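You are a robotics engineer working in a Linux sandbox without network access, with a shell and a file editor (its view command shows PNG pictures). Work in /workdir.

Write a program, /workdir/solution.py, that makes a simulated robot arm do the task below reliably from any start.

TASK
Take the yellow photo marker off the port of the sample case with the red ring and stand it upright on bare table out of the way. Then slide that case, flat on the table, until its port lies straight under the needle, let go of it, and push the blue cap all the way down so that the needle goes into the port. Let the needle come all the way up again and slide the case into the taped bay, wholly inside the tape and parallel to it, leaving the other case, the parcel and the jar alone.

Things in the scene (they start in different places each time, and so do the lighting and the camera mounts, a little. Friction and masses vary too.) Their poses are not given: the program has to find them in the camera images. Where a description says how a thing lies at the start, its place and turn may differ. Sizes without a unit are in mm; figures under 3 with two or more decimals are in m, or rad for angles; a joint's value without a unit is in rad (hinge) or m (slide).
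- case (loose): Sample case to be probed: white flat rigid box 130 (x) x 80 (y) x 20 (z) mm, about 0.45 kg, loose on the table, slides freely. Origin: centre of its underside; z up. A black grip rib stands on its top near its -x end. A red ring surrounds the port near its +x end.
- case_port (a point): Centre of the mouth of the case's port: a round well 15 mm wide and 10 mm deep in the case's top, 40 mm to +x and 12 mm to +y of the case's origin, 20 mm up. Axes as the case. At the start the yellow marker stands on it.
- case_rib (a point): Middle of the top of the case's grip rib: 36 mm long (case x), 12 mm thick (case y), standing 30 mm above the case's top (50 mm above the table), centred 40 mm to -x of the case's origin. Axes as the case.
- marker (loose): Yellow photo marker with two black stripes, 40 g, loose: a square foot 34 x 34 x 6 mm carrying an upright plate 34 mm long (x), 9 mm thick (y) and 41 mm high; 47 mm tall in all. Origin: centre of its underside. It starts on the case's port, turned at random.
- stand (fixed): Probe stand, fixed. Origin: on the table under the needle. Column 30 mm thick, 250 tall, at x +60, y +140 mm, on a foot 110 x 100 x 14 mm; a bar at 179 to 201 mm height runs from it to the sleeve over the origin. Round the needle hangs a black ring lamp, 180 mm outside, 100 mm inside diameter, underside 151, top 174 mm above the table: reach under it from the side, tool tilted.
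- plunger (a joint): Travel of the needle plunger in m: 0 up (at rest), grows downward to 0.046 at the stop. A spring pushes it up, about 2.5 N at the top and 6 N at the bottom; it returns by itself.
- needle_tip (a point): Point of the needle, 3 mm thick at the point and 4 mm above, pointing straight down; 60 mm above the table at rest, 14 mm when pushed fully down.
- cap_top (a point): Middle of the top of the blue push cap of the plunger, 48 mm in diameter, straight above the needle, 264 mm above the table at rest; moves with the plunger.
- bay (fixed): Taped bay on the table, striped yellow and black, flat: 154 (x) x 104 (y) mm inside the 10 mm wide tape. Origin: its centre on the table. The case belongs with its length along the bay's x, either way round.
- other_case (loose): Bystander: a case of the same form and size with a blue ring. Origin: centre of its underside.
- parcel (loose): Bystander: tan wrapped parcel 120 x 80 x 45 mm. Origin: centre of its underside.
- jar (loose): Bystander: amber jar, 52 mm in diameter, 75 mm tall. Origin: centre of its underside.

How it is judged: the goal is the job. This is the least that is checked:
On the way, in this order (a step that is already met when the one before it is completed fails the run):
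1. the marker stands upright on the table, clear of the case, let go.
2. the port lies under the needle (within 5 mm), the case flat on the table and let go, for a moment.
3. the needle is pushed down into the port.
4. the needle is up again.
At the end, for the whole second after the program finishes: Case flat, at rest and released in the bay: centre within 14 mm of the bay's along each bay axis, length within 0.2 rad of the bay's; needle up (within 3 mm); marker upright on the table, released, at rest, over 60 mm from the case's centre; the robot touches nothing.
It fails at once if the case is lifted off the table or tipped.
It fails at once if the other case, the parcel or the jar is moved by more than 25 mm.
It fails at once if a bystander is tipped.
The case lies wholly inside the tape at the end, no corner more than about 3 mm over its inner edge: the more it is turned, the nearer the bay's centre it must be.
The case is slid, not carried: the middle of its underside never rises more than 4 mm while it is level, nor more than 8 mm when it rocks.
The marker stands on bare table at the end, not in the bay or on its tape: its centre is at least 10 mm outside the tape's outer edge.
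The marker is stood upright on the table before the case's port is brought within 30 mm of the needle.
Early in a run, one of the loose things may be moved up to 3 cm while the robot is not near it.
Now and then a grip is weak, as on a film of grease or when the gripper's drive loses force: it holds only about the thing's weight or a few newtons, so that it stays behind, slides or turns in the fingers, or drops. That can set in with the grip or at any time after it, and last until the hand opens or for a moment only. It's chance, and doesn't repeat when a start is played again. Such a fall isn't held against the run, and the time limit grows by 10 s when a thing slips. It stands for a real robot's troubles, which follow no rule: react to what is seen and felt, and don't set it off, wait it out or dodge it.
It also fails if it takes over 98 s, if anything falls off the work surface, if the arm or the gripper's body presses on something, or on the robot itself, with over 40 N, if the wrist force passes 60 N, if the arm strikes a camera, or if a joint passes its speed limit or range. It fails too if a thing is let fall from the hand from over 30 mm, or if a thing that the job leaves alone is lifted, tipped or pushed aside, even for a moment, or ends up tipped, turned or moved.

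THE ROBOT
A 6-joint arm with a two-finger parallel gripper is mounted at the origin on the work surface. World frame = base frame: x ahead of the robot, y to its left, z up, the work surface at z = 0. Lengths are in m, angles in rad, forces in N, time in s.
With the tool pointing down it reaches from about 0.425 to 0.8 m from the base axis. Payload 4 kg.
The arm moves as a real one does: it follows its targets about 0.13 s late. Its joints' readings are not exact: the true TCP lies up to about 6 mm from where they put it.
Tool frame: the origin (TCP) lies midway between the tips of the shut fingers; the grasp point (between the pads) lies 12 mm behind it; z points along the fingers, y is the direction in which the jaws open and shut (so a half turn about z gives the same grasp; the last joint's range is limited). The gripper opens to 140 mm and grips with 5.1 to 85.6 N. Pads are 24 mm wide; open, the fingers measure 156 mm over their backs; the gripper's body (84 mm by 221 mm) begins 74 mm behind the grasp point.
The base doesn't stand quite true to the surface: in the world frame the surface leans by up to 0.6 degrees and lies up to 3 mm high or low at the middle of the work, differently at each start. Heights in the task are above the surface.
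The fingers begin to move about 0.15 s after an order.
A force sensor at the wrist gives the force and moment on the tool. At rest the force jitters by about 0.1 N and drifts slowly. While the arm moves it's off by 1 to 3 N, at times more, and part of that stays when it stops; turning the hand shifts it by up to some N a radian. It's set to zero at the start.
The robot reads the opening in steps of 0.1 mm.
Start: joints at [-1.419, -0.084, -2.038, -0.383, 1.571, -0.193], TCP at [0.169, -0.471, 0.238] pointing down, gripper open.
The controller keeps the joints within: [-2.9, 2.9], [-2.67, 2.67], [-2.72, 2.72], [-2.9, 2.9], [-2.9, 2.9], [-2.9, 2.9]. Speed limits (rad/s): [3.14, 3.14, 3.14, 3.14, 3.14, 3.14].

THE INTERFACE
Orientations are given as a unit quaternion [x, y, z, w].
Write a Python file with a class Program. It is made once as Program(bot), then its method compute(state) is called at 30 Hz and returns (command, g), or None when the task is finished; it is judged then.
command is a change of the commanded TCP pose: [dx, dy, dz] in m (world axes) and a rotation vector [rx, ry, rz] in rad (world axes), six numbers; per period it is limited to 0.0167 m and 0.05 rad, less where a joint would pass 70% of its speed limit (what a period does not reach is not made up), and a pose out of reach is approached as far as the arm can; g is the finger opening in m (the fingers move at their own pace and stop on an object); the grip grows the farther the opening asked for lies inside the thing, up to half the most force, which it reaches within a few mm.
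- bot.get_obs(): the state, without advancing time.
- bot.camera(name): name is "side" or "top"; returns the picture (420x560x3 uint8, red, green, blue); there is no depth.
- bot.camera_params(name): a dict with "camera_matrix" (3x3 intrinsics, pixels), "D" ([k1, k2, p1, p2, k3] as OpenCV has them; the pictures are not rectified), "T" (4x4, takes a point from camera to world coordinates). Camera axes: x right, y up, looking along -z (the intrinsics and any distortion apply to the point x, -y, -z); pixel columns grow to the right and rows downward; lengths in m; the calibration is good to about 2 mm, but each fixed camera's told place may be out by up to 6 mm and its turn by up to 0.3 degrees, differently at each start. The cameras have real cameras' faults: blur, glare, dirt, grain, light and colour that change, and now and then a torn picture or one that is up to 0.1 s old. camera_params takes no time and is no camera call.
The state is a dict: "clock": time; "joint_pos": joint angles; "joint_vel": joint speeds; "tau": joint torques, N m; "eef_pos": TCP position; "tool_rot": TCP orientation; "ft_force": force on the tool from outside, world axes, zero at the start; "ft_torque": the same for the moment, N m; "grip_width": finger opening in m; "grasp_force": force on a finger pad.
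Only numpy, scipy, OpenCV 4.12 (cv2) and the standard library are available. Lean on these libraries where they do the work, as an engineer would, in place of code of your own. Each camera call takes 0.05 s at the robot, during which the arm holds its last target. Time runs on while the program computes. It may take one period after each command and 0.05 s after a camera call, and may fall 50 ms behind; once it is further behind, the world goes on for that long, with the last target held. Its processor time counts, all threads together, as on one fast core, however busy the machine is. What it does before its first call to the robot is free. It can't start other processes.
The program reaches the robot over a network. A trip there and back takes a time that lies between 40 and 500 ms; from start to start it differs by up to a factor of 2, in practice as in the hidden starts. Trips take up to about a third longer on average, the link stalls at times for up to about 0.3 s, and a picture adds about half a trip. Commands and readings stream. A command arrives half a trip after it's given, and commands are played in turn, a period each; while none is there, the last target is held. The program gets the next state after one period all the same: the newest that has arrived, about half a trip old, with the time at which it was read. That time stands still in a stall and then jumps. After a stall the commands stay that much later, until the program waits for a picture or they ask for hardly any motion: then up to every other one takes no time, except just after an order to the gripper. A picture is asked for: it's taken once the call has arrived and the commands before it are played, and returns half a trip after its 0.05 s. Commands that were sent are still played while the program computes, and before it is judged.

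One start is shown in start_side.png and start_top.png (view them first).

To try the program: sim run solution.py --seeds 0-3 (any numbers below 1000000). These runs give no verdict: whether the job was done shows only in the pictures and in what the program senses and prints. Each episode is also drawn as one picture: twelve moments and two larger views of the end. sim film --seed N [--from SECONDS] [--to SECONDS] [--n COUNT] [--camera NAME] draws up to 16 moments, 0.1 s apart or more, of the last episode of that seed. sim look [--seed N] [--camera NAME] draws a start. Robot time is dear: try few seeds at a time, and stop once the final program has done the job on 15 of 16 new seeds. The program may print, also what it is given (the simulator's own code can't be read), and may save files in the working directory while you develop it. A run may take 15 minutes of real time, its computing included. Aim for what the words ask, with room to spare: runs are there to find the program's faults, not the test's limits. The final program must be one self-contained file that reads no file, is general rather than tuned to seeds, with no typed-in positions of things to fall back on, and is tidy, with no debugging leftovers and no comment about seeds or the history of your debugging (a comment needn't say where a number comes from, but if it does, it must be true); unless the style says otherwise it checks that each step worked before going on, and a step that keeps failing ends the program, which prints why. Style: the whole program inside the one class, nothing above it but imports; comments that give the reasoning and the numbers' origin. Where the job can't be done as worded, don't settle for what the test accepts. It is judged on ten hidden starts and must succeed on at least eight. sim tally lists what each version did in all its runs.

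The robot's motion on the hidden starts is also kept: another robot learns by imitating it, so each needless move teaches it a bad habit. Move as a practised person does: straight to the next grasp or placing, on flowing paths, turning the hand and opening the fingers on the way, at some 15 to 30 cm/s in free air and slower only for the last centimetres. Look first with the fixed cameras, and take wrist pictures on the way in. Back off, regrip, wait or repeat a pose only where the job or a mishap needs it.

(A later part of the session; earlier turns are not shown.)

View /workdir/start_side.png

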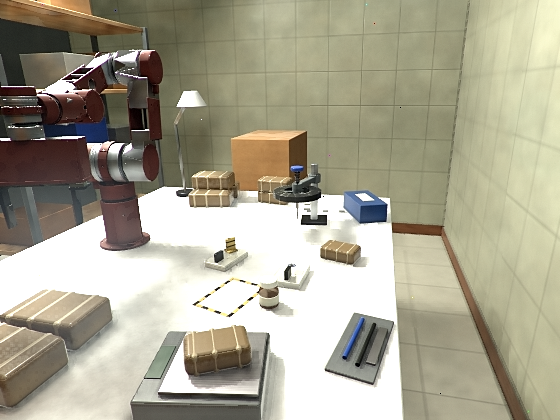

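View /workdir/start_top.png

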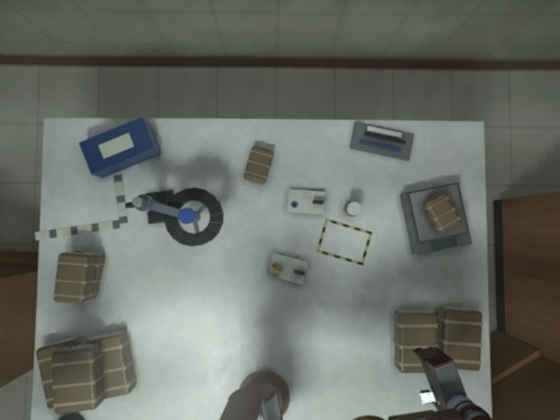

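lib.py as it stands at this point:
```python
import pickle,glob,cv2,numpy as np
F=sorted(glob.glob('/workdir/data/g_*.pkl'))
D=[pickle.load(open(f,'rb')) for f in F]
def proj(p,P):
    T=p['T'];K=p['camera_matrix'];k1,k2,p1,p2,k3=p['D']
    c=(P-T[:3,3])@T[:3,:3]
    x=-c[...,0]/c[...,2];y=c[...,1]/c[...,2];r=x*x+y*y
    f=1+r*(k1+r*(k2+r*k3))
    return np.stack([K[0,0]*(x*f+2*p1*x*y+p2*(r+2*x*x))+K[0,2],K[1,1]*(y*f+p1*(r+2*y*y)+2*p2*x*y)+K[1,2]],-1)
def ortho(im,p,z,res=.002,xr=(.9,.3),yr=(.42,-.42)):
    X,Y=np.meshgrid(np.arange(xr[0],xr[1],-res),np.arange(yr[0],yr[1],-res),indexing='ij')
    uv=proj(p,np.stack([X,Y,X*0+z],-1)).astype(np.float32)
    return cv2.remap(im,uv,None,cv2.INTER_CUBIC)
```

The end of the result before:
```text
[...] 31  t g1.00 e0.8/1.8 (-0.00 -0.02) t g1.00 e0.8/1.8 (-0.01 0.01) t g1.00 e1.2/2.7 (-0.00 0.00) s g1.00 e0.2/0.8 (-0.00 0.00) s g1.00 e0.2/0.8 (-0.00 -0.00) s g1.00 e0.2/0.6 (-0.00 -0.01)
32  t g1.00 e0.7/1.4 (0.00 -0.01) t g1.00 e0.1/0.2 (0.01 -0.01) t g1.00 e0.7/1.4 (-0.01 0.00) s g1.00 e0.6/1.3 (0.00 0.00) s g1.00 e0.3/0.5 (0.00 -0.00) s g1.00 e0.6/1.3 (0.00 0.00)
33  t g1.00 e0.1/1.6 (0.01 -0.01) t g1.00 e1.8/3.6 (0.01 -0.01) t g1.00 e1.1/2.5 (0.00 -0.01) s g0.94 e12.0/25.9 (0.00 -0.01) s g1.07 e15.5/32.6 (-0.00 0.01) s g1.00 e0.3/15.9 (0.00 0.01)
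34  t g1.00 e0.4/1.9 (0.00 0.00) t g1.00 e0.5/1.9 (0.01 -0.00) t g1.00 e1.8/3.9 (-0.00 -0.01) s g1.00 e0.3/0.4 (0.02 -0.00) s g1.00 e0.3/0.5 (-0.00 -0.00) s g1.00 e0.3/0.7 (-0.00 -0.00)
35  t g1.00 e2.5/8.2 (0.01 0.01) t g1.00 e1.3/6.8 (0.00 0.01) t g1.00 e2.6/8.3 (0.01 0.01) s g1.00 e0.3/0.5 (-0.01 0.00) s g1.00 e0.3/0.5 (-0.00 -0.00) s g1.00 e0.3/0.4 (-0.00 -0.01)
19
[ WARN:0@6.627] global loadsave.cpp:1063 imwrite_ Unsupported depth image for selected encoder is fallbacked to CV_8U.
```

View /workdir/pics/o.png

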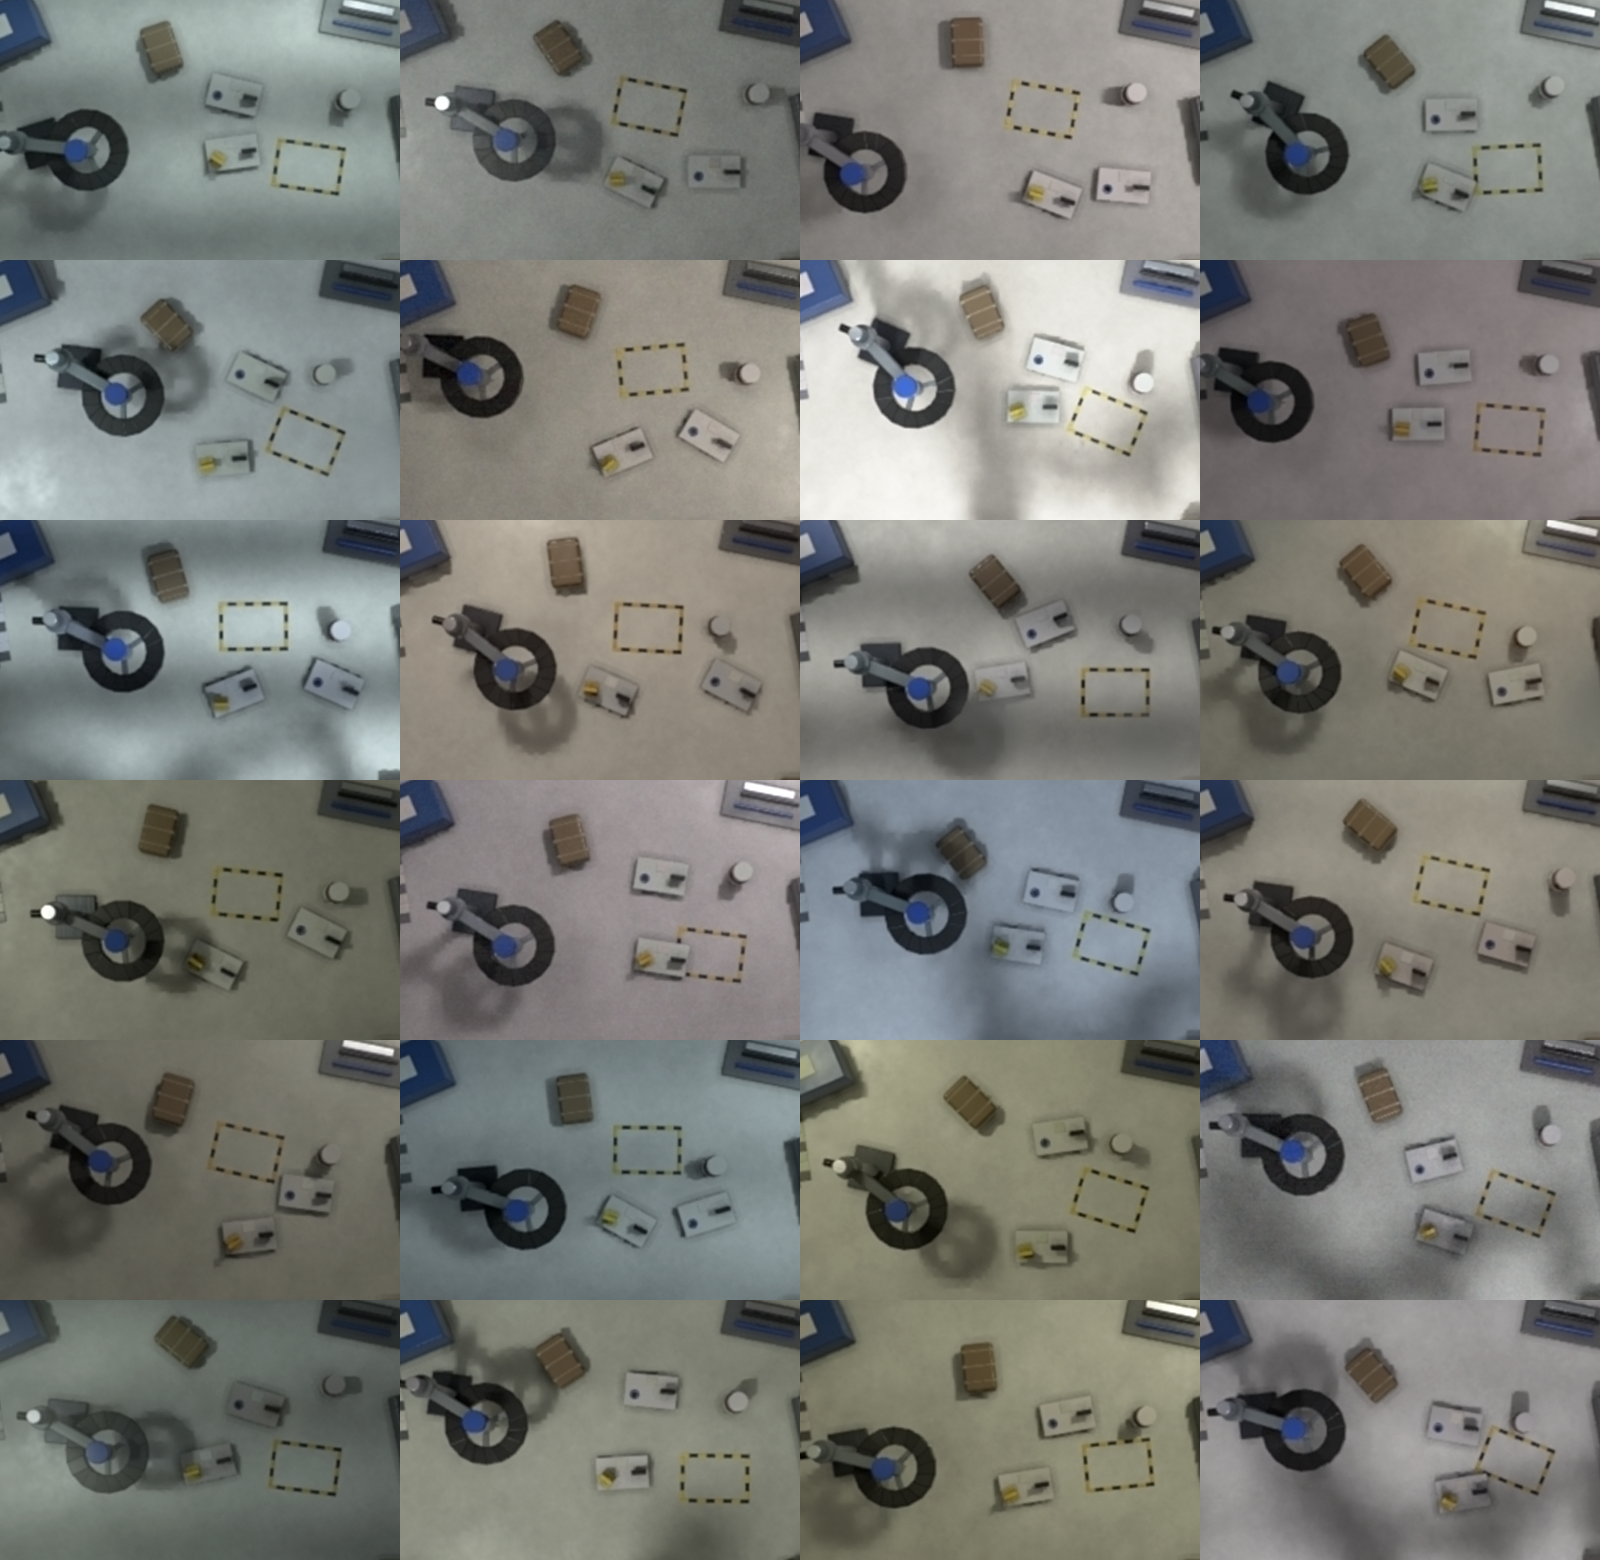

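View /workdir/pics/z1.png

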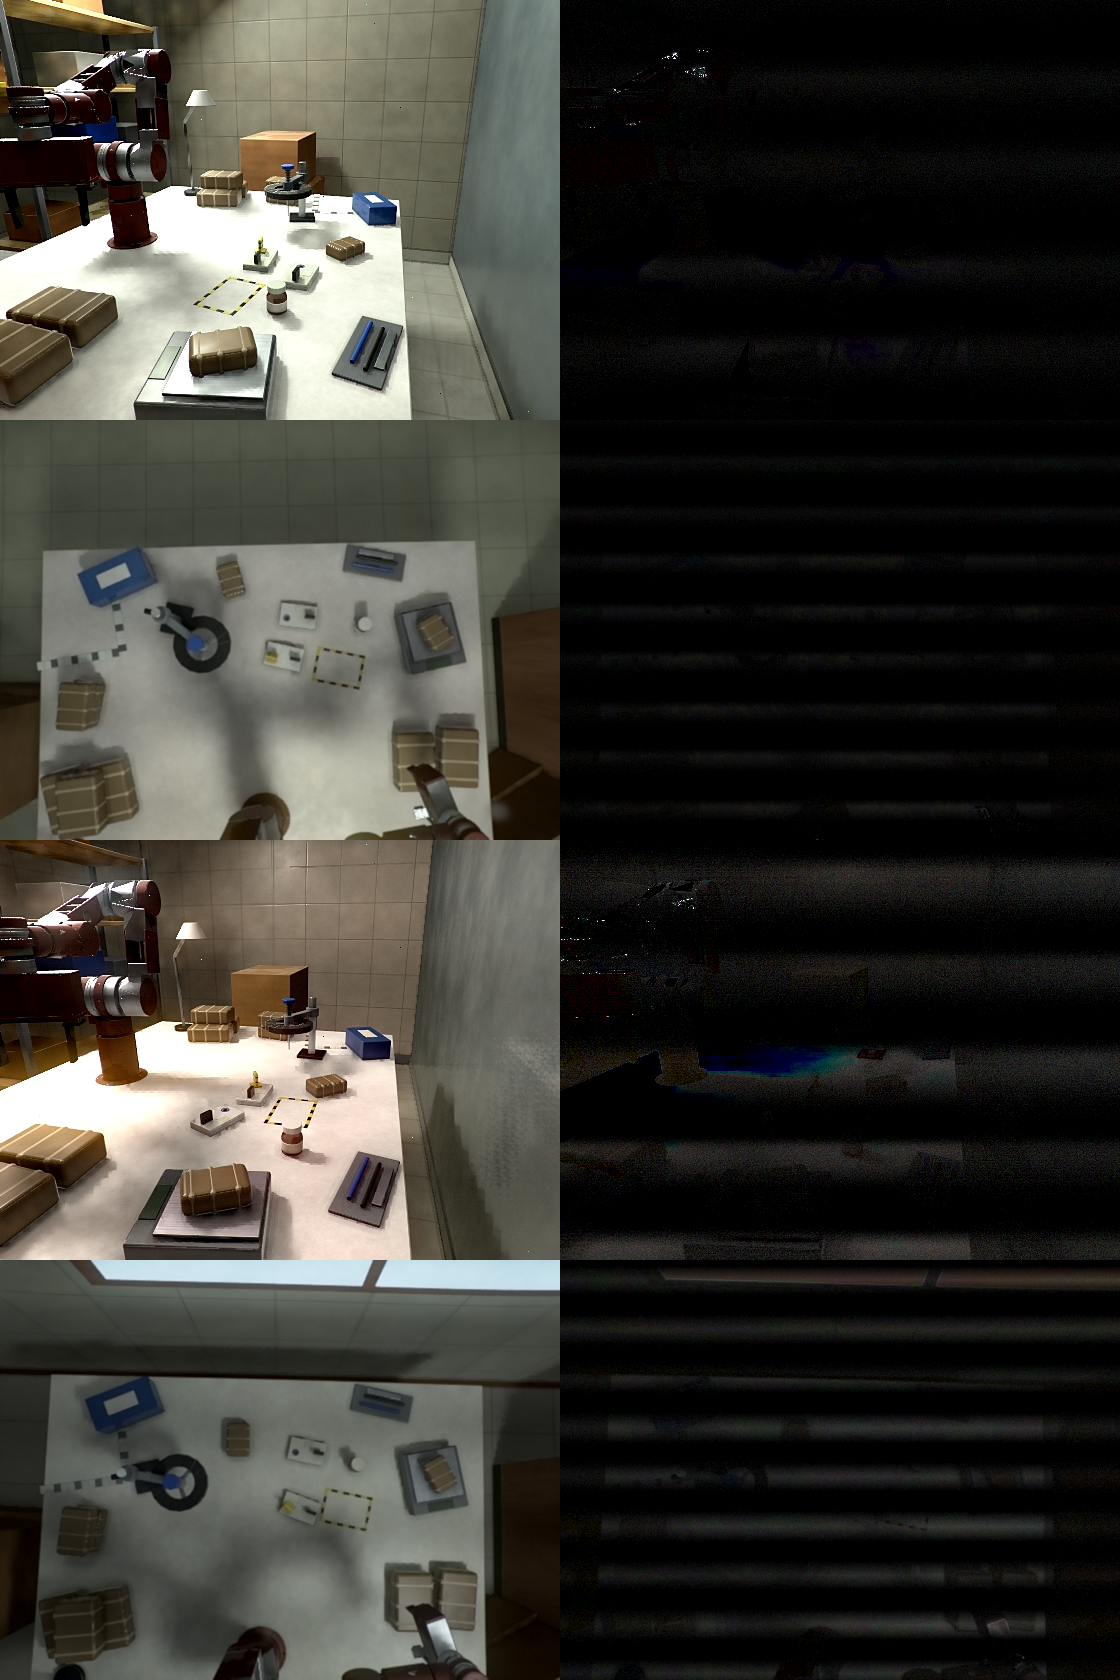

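```bash
cd /workdir; cat > vis.py <<'E'
import cv2
import numpy as np
from types import SimpleNamespace

class Vision:
    @staticmethod
    def block(x, y, z, colour):
        return np.array([(a, b, c) for a in x for b in y for c in z]) / 1000, colour

    @staticmethod
    def drum(centre, radius, z, colour):
        a = np.linspace(0, 2 * np.pi, 20, endpoint=False)
        rim = np.c_[np.cos(a), np.sin(a)] * radius + centre
        return np.vstack([np.c_[rim, np.full(20, h)] for h in z]) / 1000, colour

    def make_models(self):
        block, drum = self.block, self.drum
        black, grey, white = (.2, .2, .2), (.65, .65, .65), (1.1, 1.1, 1.1)
        yellow, blue = (1.05, .95, .3), (.4, .6, 1.3)

        def port(ring):
            return [drum((40, 12), 12, [20], ring), drum((40, 12), 7.5, [20], (.35, .35, .35))]

        def case(ring):
            return [block((-65, 65), (-40, 40), (0, 20), grey), block((-65, 65), (-40, 40), [20], white),
                    *port(ring), block((-58, -22), (-6, 6), (20, 50), black)]
        red = (.85, .45, .45)
        marker = [block((-17, 17), (-17, 17), (0, 6), (.9, .8, .25))]
        for z, colour in (((6, 17), yellow), ((17, 22), black), ((22, 33), yellow), ((33, 38), black), ((38, 47), yellow)):
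            marker.append(block((-17, 17), (-4.5, 4.5), z, colour))
        a = np.linspace(0, 2 * np.pi, 21)
        lamp = [(np.array([(r * np.cos(t), r * np.sin(t), z) for r in (.05, .09) for t in a[i:i + 2] for z in (.151, .174)]), (.3, .3, .3)) for i in range(20)]
        def beam(angle, r, half, z, colour):
            v, c = block(r, (-half, half), z, colour)
            return self.place(v, (0, 0, angle)), c
        b = np.arctan2(140, 60)
        spokes = [beam(b + k * 2 * np.pi / 3, (0, 50), 5, (160, 170), grey) for k in (1, 2)]
        cap = [drum((0, 0), 24, (254, 264), blue)]
        stand = [block((5, 115), (90, 190), (0, 14), black), drum((60, 140), 15, (14, 179), grey), *spokes, *lamp,
                 drum((0, 0), 16, (170, 205), grey), beam(b, (0, 152), 13, (179, 201), (.8, .85, .85)), drum((60, 140), 15, (201, 250), (.9, .9, .9)), *cap]
        tape = (.65, .6, .3)
        bay = [block((-87, 87), y, [0], tape) for y in ((-62, -52), (52, 62))] + [block(x, (-52, 52), [0], tape) for x in ((-87, -77), (77, 87))]
        amber = (.4, .22, .12)
        jar = [drum((0, 0), 26, (0, 10), amber), drum((0, 0), 26, (10, 35), (.8, .8, .8)), drum((0, 0), 26, (35, 50), amber), drum((0, 0), 22, (60, 75), (.8, .8, .8)), drum((0, 0), 22, [75], white)]
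        return dict(case=case(red), other_case=case((.35, .42, .8)), port=port(red), marker=marker, lamp=lamp, stand=stand, cap=cap, bay=bay, jar=jar,
                    parcel=[block((-60, 60), (-40, 40), (0, 45), (.65, .52, .38))])

    @staticmethod
    def place(points, pose):
        c, s = np.cos(pose[2]), np.sin(pose[2])
        out = np.array(points, float)
        out[..., :2] = out[..., :2] @ [[c, s], [-s, c]] + pose[:2]
        return out

    def project(self, camera, points):
        cam = self.cameras[camera]
        local = (points - cam["T"][:3, 3]) @ cam["T"][:3, :3] * (1, -1, -1)
        x, y = local[..., 0] / local[..., 2], local[..., 1] / local[..., 2]
        k1, k2, p1, p2, k3 = cam["D"]
        r = x * x + y * y
        f = 1 + r * (k1 + r * (k2 + r * k3))
        uv = np.stack([x * f + 2 * p1 * x * y + p2 * (r + 2 * x * x), y * f + p1 * (r + 2 * y * y) + 2 * p2 * x * y], -1)
        K = cam["camera_matrix"]
        return uv * (K[0, 0], K[1, 1]) + K[:2, 2] + cam["shift"]

    def draw(self, camera, parts, pose, margin):
        uv = self.project(camera, self.place(np.vstack([v for v, _ in parts]), pose))
        corner = np.floor(uv.min(0)).astype(int) - margin
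        size = np.ceil(uv.max(0)).astype(int) + margin + 1 - corner
        S = 4
        canvas = np.zeros((size[1] * S, size[0] * S, 4), np.uint8)
        canvas[..., :3] = 150
        fine = np.rint(((uv - corner + .5) * S - .5) * 16).astype(np.int32)
        i = 0
        for v, colour in parts:
            cv2.fillConvexPoly(canvas, cv2.convexHull(fine[i:i + len(v)]), (*(150 * c for c in colour), 255), cv2.LINE_8, 4)
            i += len(v)
        small = cv2.resize(canvas, tuple(size), interpolation=cv2.INTER_AREA).astype(np.float32)
        return small[..., :3], small[..., 3] / 255, corner

    MIX = np.float32([[1/3, 1/3, 1/3], [.5, .5, -1], [1, -1, 0]])
    def features(self, rgb, seen):
        f = cv2.transform(np.log(rgb + 15), self.MIX)
        w = seen[..., None]
        mean = cv2.GaussianBlur(f * w, (0, 0), 4) / (cv2.GaussianBlur(seen, (0, 0), 4)[..., None] + 1e-3)
        return (f - mean) * w

    def view(self, camera, image, hidden=()):
        seen = np.ones(image.shape[:2], np.float32)
        for points in hidden:
            cv2.fillConvexPoly(seen, cv2.convexHull(np.rint(self.project(camera, points) * 16).astype(np.int32)), 0, cv2.LINE_8, 4)
        seen = cv2.erode(seen, np.ones((3, 3)))
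        return SimpleNamespace(camera=camera, seen=seen, features=self.features(image.astype(np.float32), seen))

    def correlate(self, view, parts, pose, shifts, weights):
        rgb, cover, corner = self.draw(view.camera, parts, pose, 8)
        rgb = cv2.GaussianBlur(rgb, (0, 0), self.BLUR[view.camera])
        weights = np.float32(weights)
        model = self.features(rgb, np.ones_like(cover)) * weights
        near = np.minimum(cv2.GaussianBlur(cover, (0, 0), 2) * 5, 1)
        flat = shifts.reshape(-1, 2)
        low, high = np.floor(flat.min(0)).astype(int) - 2, np.ceil(flat.max(0)).astype(int) + 2
        size = high - low + cover.shape[::-1]
        move = np.float32(np.c_[np.eye(2), -(corner + low)])
        image, seen = (cv2.warpAffine(a, move, tuple(size), flags=cv2.INTER_NEAREST) for a in (view.features, view.seen))
        image *= weights
        power = (model ** 2).sum(2) * near
        corr = lambda a, b: cv2.matchTemplate(a, b, cv2.TM_CCORR)
        floor = .02 * power.sum()
        score = corr(image, model * near[..., None]) / np.sqrt((corr((image ** 2).sum(2), near) + floor) * np.maximum(corr(seen, power), .3 * power.sum()))
        return cv2.remap(score, np.float32(shifts - low), None, cv2.INTER_CUBIC)

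    BLUR = dict(top=.9, side=.4)
    WEIGHTS = dict(marker=(1, 2, 1), port=(1, 2, 4), case=(1, 1, 2), other_case=(1, 2, 2), parcel=(1, 3, 3), cap=(1, 3, 1), bay=(1,1.5,1), jar=(1,1.5,1.5))

    def scan(self, name, views, pose, reach, step, turns=(0,)):
        parts = self.models[name]
        ticks = np.arange(-round(reach / step), round(reach / step) + 1) * step
        moves = np.stack(np.meshgrid(ticks, ticks, [0]), -1)[:, :, 0]
        middle = self.place(np.vstack([v for v, _ in parts]).mean(0), pose)
        shifts = [self.project(v.camera, middle + moves) - self.project(v.camera, middle) for v in views]
        scores = np.array([np.mean([self.correlate(v, parts, np.add(pose, (0, 0, t)), s, self.WEIGHTS.get(name, (1, 1, 1))) for v, s in zip(views, shifts)], 0) for t in turns])
        k, i, j = np.unravel_index(scores.argmax(), scores.shape)
        turn = turns[k]
        if 0 < k < len(turns) - 1:
            a, b, c = scores[k - 1:k + 2].max((1, 2))
            turn += (turns[1] - turns[0]) * (a - c) / (2 * (a - 2 * b + c) - 1e-9)
        return np.add(pose, (*moves[i, j, :2], turn)), float(scores[k, i, j])

    def refine(self, name, views, pose, turn=0.0):
        for reach, step, t in ((.008, .001, turn), (.003, .00025, turn / 2)):
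            pose, score = self.scan(name, views, pose, reach, step, (-t, 0, t) if t else (0,))
        return pose, score

    def register(self, view, name, pose, reach=8):
        ticks = np.arange(-reach, reach + .01, .1)
        shifts = np.stack(np.meshgrid(ticks, ticks), -1)
        score = self.correlate(view, self.models[name], pose, shifts, self.WEIGHTS.get(name, (1, 1, 1)))
        return shifts[np.unravel_index(score.argmax(), score.shape)], score.max()
E
cat > t1.py <<'E'
from lib import *
from vis import Vision
import time
cv2.setNumThreads(1)
np.set_printoptions(precision=1,suppress=True,linewidth=250)
out=[];res=[]
for n,d in enumerate(D):
    V=Vision();V.models=V.make_models();V.cameras={c:dict(d[c+'_p'],shift=np.zeros(2)) for c in('top','side')}
    t0=time.time()
    top=V.view('top',d['top'][0]);side=V.view('side',d['side'][0]);C=(.62,0,0);P={};S={}
    al=lambda k,span=np.pi:np.arange(k)*span/k
    p,s=V.scan('lamp',[top],C,.4,.004);P['lamp'],S['lamp']=V.refine('lamp',[top],p)
    p,s=V.scan('stand',[top],P['lamp'],.003,.003,al(24,2*np.pi));P['stand'],S['stand']=V.refine('stand',[top],p,.1)
    P['cap'],S['cap']=V.refine('cap',[top],P['lamp'])
    p,s=V.scan('bay',[top],C,.4,.004,al(18));P['bay'],S['bay']=V.refine('bay',[top],p,.05)
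    p,s=V.scan('parcel',[top],C,.4,.004,al(6));P['parcel'],S['parcel']=V.refine('parcel',[top],p,.2)
    p,s=V.scan('other_case',[top],C,.4,.004,al(24,2*np.pi));P['other_case'],S['other_case']=V.refine('other_case',[top],p,.1)
    p,s=V.scan('marker',[top],C,.4,.004,al(3));p,s=V.scan('marker',[top],p,.008,.002,al(12));P['marker'],S['marker']=V.refine('marker',[top],p,.2)
    t2=V.view('top',d['top'][0],[V.place(v,P['marker']) for v,_ in V.models['marker']])
    p,s=V.scan('case',[t2],P['marker'],.05,.003,al(24,2*np.pi));P['case'],S['case']=V.refine('case',[t2],p,.1)
    R={k:V.register(side,k,P[k]) for k in('bay','other_case','marker','cap')}
    V.cameras['side']['shift']=R['bay'][0]
    P['jar'],S['jar']=max((V.scan('jar',[side],(.62,y,0),.3,.005) for y in(-.25,)),key=lambda r:r[1]);P['jar'],S['jar']=V.refine('jar',[side],P['jar'])
    jt,js=V.scan('jar',[top],P['jar'],.02,.001)
    V.cameras['side']['shift']=R['marker'][0]
    p,s=V.scan('marker',[side],P['marker'],.008,.002,al(12));p,s=V.refine('marker',[side],p,.2)
    dy=(p[2]-P['marker'][2]+np.pi/2)%np.pi-np.pi/2
    print(n,'%.2fs'%(time.time()-t0),' '.join('%s %.2f'%(k[:4],v) for k,v in S.items()),'cap-l',(P['cap']-P['lamp'])[:2]*1e3,'m-port',(P['marker'][:2]-V.place([.04,.012],P['case']))*1e3,'reg',*[r[0] for r in R.values()],'myaw %.0f %.2f'%(np.degrees(dy),s),'jar',(jt-P['jar'])[:2]*1e3,'%.2f'%js)
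    res.append((P,R))
    im=cv2.resize(d['top'][0][130:290,130:400,::-1],None,fx=1.5,fy=1.5,interpolation=cv2.INTER_CUBIC)
    for k in P:
        if k in('lamp','stand'):continue
        for v,_ in V.models[k]:
            uv=(V.project('top',V.place(v,P[k]))-(130,130)+.5)*1.5-.5
            cv2.polylines(im,[cv2.convexHull((uv*16).astype(np.int32))],True,(0,0,255),1,8,4)
    out.append(im)
pickle.dump(res,open('data/res.pkl','wb'))
cv2.imwrite('pics/o.png',np.vstack([np.hstack(out[i:i+4]) for i in range(0,36,4)]))
E
python3 t1.py
```

View /workdir/pics/o.png

```text
0 3.01s lamp 0.70 stan 0.71 cap 0.74 bay 0.56 parc 0.43 othe 0.55 mark 0.75 case 0.73 jar 0.64 cap-l [ 0.  -1.8] m-port [-0.1  1.5] reg [-0.5 -0.1] [-0.6  0.4] [-0.2 -5.7] [-0.6  0.2] myaw -3 0.57 jar [-2.  2.] 0.57
1 3.14s lamp 0.75 stan 0.79 cap 0.73 bay 0.55 parc 0.66 othe 0.77 mark 0.79 case 0.62 jar 0.73 cap-l [ 0.2 -1.3] m-port [6.4 2.1] reg [-0.3  2. ] [0.3 2.6] [ 0.4 -4. ] [0.6 1.4] myaw -2 0.64 jar [-3.  4.] 0.72
2 3.11s lamp 0.71 stan 0.58 cap 0.71 bay 0.65 parc 0.61 othe 0.85 mark 0.71 case 0.75 jar 0.71 cap-l [ 0.2 -2.8] m-port [-4.5  4.2] reg [0.9 0.1] [1.4 0.8] [ 1.2 -5.5] [0.3 0.6] myaw 79 0.69 jar [-2.  2.] 0.77
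3 3.01s lamp 0.76 stan 0.78 cap 0.76 bay 0.58 parc 0.59 othe 0.79 mark 0.85 case 0.75 jar 0.64 cap-l [-2.5  1.3] m-port [-3.1 -1.6] reg [2.7 1.6] [2.  1.4] [ 2.2 -4.1] [1.7 2.4] myaw 4 0.68 jar [ 1. -2.] 0.64
4 2.92s lamp 0.75 stan 0.83 cap 0.81 bay 0.66 parc 0.63 othe 0.71 mark 0.84 case 0.64 jar 0.62 cap-l [ 0.  -1.5] m-port [5.3 1. ] reg [-0.2 -0. ] [-0.   0.4] [-0.6 -5.8] [-0.6 -0.3] myaw -6 0.68 jar [-2.  3.] 0.67
5 2.93s lamp 0.73 stan 0.84 cap 0.76 bay 0.63 parc 0.72 othe 0.62 mark 0.83 case 0.76 jar 0.73 cap-l [0.2 1.5] m-port [1.8 2.5] reg [ 0.6 -1.9] [ 1.2 -2.5] [-0.2 -7. ] [ 0.7 -0.4] myaw 83 0.71 jar [ 1. -2.] 0.78
6 3.14s lamp 0.74 stan 0.81 cap 0.71 bay 0.64 parc 0.67 othe 0.70 mark 0.80 case 0.77 jar 0.78 cap-l [-0.5  1.7] m-port [-2.3 -0.5] reg [-1.  -0.5] [-0.9 -0.9] [-0.2 -5.9] [-0.7 -0.5] myaw 6 0.54 jar [-1. -1.] 0.74
7 2.81s lamp 0.76 stan 0.72 cap 0.73 bay 0.54 parc 0.57 othe 0.75 mark 0.76 case 0.63 jar 0.64 cap-l [ 0.2 -3.3] m-port [11.7 -2.4] reg [-0.8 -0.2] [-1.6  1.2] [-0.6 -5.5] [-0.9 -0.6] myaw 18 0.54 jar [-3.  5.] 0.64
8 2.61s lamp 0.77 stan 0.82 cap 0.75 bay 0.65 parc 0.68 othe 0.76 mark 0.79 case 0.69 jar 0.71 cap-l [ 1.5 -0.5] m-port [-1.5 -2.2] reg [0.2 0.2] [-0.2  1. ] [ 0.4 -5.7] [-0.6  1.7] myaw 16 0.67 jar [1. 2.] 0.76
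9 2.65s lamp 0.68 stan 0.66 cap 0.67 bay 0.64 parc 0.65 othe 0.81 mark 0.78 case 0.70 jar 0.67 cap-l [ 0.8 -1.7] m-port [-2.1 -1.6] reg [-3.3  0.6] [-3.4  0.4] [-2.8 -5.7] [-3.3  1.6] myaw 4 0.64 jar [1. 1.] 0.66
10 2.43s lamp 0.74 stan 0.79 cap 0.78 bay 0.51 parc 0.61 othe 0.73 mark 0.77 case 0.70 jar 0.61 cap-l [ 0.2 -3. ] m-port [ 1.5 -0.9] reg [ 1.3 -1.7] [ 0.8 -1.3] [ 1.2 -7.6] [ 0.6 -1.3] myaw -88 0.51 jar [-2.  2.] 0.76
11 2.86s lamp 0.81 stan 0.83 cap 0.79 bay 0.57 parc 0.68 othe 0.61 mark 0.75 case 0.64 jar 0.79 cap-l [ 1.2 -2. ] m-port [ 2.1 -0.3] reg [1.8 0.4] [1.1 0.4] [ 1.2 -5. ] [0.6 0.6] myaw -78 0.57 jar [-1.  0.] 0.69
12 2.81s lamp 0.75 stan 0.81 cap 0.77 bay 0.60 parc 0.61 othe 0.65 mark 0.80 case 0.62 jar 0.75 cap-l [-1.8 -0.5] m-port [-2.6 -0.1] reg [-2.3  2.4] [-1.2  2. ] [-1.6 -3.8] [-1.4  2.4] myaw 6 0.53 jar [-1. -2.] 0.67
13 2.97s lamp 0.70 stan 0.59 cap 0.77 bay 0.63 parc 0.60 othe 0.86 mark 0.86 case 0.75 jar 0.69 cap-l [ 0.5 -1.8] m-port [-2.   1.1] reg [-2.8 -0. ] [-3.2 -0.2] [-2.3 -5.9] [-1.7 -0.3] myaw 5 0.66 jar [0. 3.] 0.72
14 3.00s lamp 0.74 stan 0.82 cap 0.74 bay 0.59 parc 0.71 othe 0.69 mark 0.81 case 0.65 jar 0.73 cap-l [-0.8  2.8] m-port [-1.2 -1.9] reg [-1.8 -0.1] [-2.3  0.6] [-2.3 -5.1] [-2.1  1.5] myaw 1 0.63 jar [-1. -1.] 0.74
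15 3.20s lamp 0.77 stan 0.79 cap 0.77 bay 0.61 parc 0.69 othe 0.78 mark 0.81 case 0.68 jar 0.65 cap-l [-0.5 -3.3] m-port [-6.3 -0.4] reg [0.3 1.6] [0.8 1.6] [ 0.9 -4.8] [1.3 0.8] myaw 5 0.76 jar [-1.  2.] 0.73
16 2.96s lamp 0.69 stan 0.77 cap 0.80 bay 0.59 parc 0.59 othe 0.79 mark 0.80 case 0.77 jar 0.53 cap-l [ 0.5 -3. ] m-port [ 3.6 -0.9] reg [1.4 1.1] [1.4 0.7] [ 3.8 -5.4] [1.3 0.4] myaw -49 0.50 jar [-2. -1.] 0.70
17 3.07s lamp 0.72 stan 0.86 cap 0.77 bay 0.64 parc 0.68 othe 0.71 mark 0.79 case 0.71 jar 0.75 cap-l [-0.2  2.7] m-port [-1.7  0.3] reg [ 1.9 -0.7] [ 2.2 -0.2] [-0.6 -5.5] [0.5 1. ] myaw 75 0.56 jar [-1. -2.] 0.76
18 3.13s lamp 0.78 stan 0.59 cap 0.82 bay 0.61 parc 0.64 othe 0.76 mark 0.84 case 0.78 jar 0.67 cap-l [ 0.5 -1.8] m-port [-0.8 -1.2] reg [-0.3 -1.2] [-0.7 -1.6] [-0.5 -7.4] [-1.3 -0.4] myaw -4 0.62 jar [1. 0.] 0.72
19 3.23s lamp 0.76 stan 0.58 cap 0.77 bay 0.65 parc 0.69 othe 0.72 mark 0.86 case 0.79 jar 0.76 cap-l [-1.5  1.5] m-port [3.2 1.6] reg [-2.8  1.6] [-2.2  0.7] [-1.6 -4.4] [-1.4  0.8] myaw 5 0.59 jar [0. 1.] 0.75
20 3.23s lamp 0.79 stan 0.82 cap 0.82 bay 0.56 parc 0.63 othe 0.77 mark 0.79 case 0.60 jar 0.73 cap-l [0.2 0.3] m-port [-0.8 -0.3] reg [-0.1  0.4] [0.5 0.4] [ 0.3 -4.3] [-0.7  2.4] myaw 1 0.63 jar [ 2. -1.] 0.71
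21 2.99s lamp 0.76 stan 0.78 cap 0.80 bay 0.70 parc 0.69 othe 0.81 mark 0.77 case 0.69 jar 0.54 cap-l [ 0.5 -0.5] m-port [-15.    4.6] reg [-3.8  0.8] [-4.3  0.2] [-1.9 -5. ] [-2.3  1.2] myaw 6 0.59 jar [0. 0.] 0.80
22 2.70s lamp 0.74 stan 0.78 cap 0.80 bay 0.63 parc 0.70 othe 0.75 mark 0.80 case 0.72 jar 0.73 cap-l [ 1.8 -2. ] m-port [-1.5  1.1] reg [ 0.5 -1.6] [ 1.1 -0.8] [ 0.2 -6.8] [ 0.5 -0.6] myaw -2 0.57 jar [-3.  1.] 0.72
23 2.96s lamp 0.72 stan 0.78 cap 0.71 bay 0.68 parc 0.66 othe 0.57 mark 0.82 case 0.67 jar 0.74 cap-l [-0.8  0.3] m-port [-5.3  3.2] reg [-1.7 -1.3] [-1.5 -1.6] [-2.4 -6.1] [-1.7  0.4] myaw -82 0.62 jar [-1. -2.] 0.88
24 3.11s lamp 0.75 stan 0.58 cap 0.83 bay 0.67 parc 0.66 othe 0.82 mark 0.74 case 0.71 jar 0.60 cap-l [ 1.5 -3.3] m-port [-4.1 -1. ] reg [-0.3  2.5] [-0.9  4.2] [-0.2 -3.1] [-1.   1.4] myaw 3 0.75 jar [-2.  8.] 0.71
25 3.12s lamp 0.78 stan 0.79 cap 0.78 bay 0.46 parc 0.58 othe 0.50 mark 0.81 case 0.59 jar 0.70 cap-l [ 1.8 -1.8] m-port [-0.1 -2.4] reg [ 2.5 -2.6] [-0.6  1.9] [ 2.5 -8. ] [ 2.7 -0.8] myaw -1 0.78 jar [-1.  2.] 0.77
26 3.12s lamp 0.76 stan 0.82 cap 0.83 bay 0.50 parc 0.61 othe 0.75 mark 0.80 case 0.76 jar 0.73 cap-l [ 0.8 -2.8] m-port [7.2 2.3] reg [1.1 2.3] [0.6 2.1] [ 1.  -3.8] [-0.   2.5] myaw 10 0.62 jar [0. 1.] 0.66
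27 3.14s lamp 0.76 stan 0.78 cap 0.76 bay 0.66 parc 0.64 othe 0.74 mark 0.78 case 0.72 jar 0.69 cap-l [ 0.5 -2.3] m-port [-10.   2.] reg [-2.2 -1. ] [-1.5 -0.5] [-0.3 -5.7] [-1.   0.2] myaw 87 0.52 jar [0. 0.] 0.74
28 2.98s lamp 0.76 stan 0.82 cap 0.73 bay 0.66 parc 0.64 othe 0.66 mark 0.75 case 0.65 jar 0.76 cap-l [0. 0.] m-port [-11.3  -3.7] reg [0.2 0.2] [0.3 0.5] [ 0.7 -5.7] [0.8 1.4] myaw -12 0.66 jar [ 0. -1.] 0.76
29 2.82s lamp 0.76 stan 0.83 cap 0.83 bay 0.54 parc 0.64 othe 0.78 mark 0.80 case 0.72 jar 0.77 cap-l [-0.2  0. ] m-port [-7.4  3. ] reg [ 2.3 -0.4] [ 2.3 -0.1] [ 2.1 -5.4] [1.6 1.4] myaw 10 0.63 jar [-1. -2.] 0.66
30 3.07s lamp 0.79 stan 0.73 cap 0.75 bay 0.69 parc 0.76 othe 0.61 mark 0.76 case 0.77 jar 0.55 cap-l [1.8 2.5] m-port [-7.4 -3.5] reg [ 0.3 -2.2] [ 0.6 -1.5] [ 1.6 -6.7] [0.5 0.4] myaw -0 0.58 jar [0. 2.] 0.77
31 3.15s lamp 0.71 stan 0.80 cap 0.79 bay 0.61 parc 0.67 othe 0.72 mark 0.75 case 0.64 jar 0.71 cap-l [-1.5 -2.8] m-port [-2.9  1.8] reg [-5.3  0.2] [-4.9 -0.3] [-3.6 -5. ] [-3.7  1.1] myaw 4 0.67 jar [ 2. -2.] 0.69
32 2.99s lamp 0.64 stan 0.56 cap 0.63 bay 0.64 parc 0.62 othe 0.81 mark 0.81 case 0.70 jar 0.67 cap-l [ 0.5 -1.5] m-port [1.1 0.4] reg [-0.7 -0.6] [-0.5 -0.9] [-0.5 -6.7] [-0.7 -0.7] myaw 3 0.65 jar [ 0. -2.] 0.70
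33 3.17s lamp 0.71 stan 0.54 cap 0.74 bay 0.62 parc 0.52 othe 0.76 mark 0.74 case 0.75 jar 0.50 cap-l [ 1.  -0.3] m-port [1.3 0.8] reg [0.3 0.7] [-0.2  1.6] [ 0.3 -5.9] [-0.1  2.4] myaw -84 0.41 jar [-1.  4.] 0.72
34 2.86s lamp 0.77 stan 0.82 cap 0.75 bay 0.69 parc 0.66 othe 0.66 mark 0.84 case 0.74 jar 0.66 cap-l [-1.2 -0.3] m-port [-3.8 -0.4] reg [ 2.4 -0.8] [ 2.3 -0.1] [ 2.6 -6.7] [3.3 0.6] myaw 6 0.61 jar [-1.  1.] 0.81
35 3.10s lamp 0.72 stan 0.79 cap 0.80 bay 0.62 parc 0.71 othe 0.72 mark 0.75 case 0.66 jar 0.65 cap-l [ 0.  -2.5] m-port [-1.8  0.3] reg [-0.6  1.4] [-0.7  1.6] [ 0.4 -4.9] [-0.6  2.4] myaw 16 0.64 jar [2. 2.] 0.64
```

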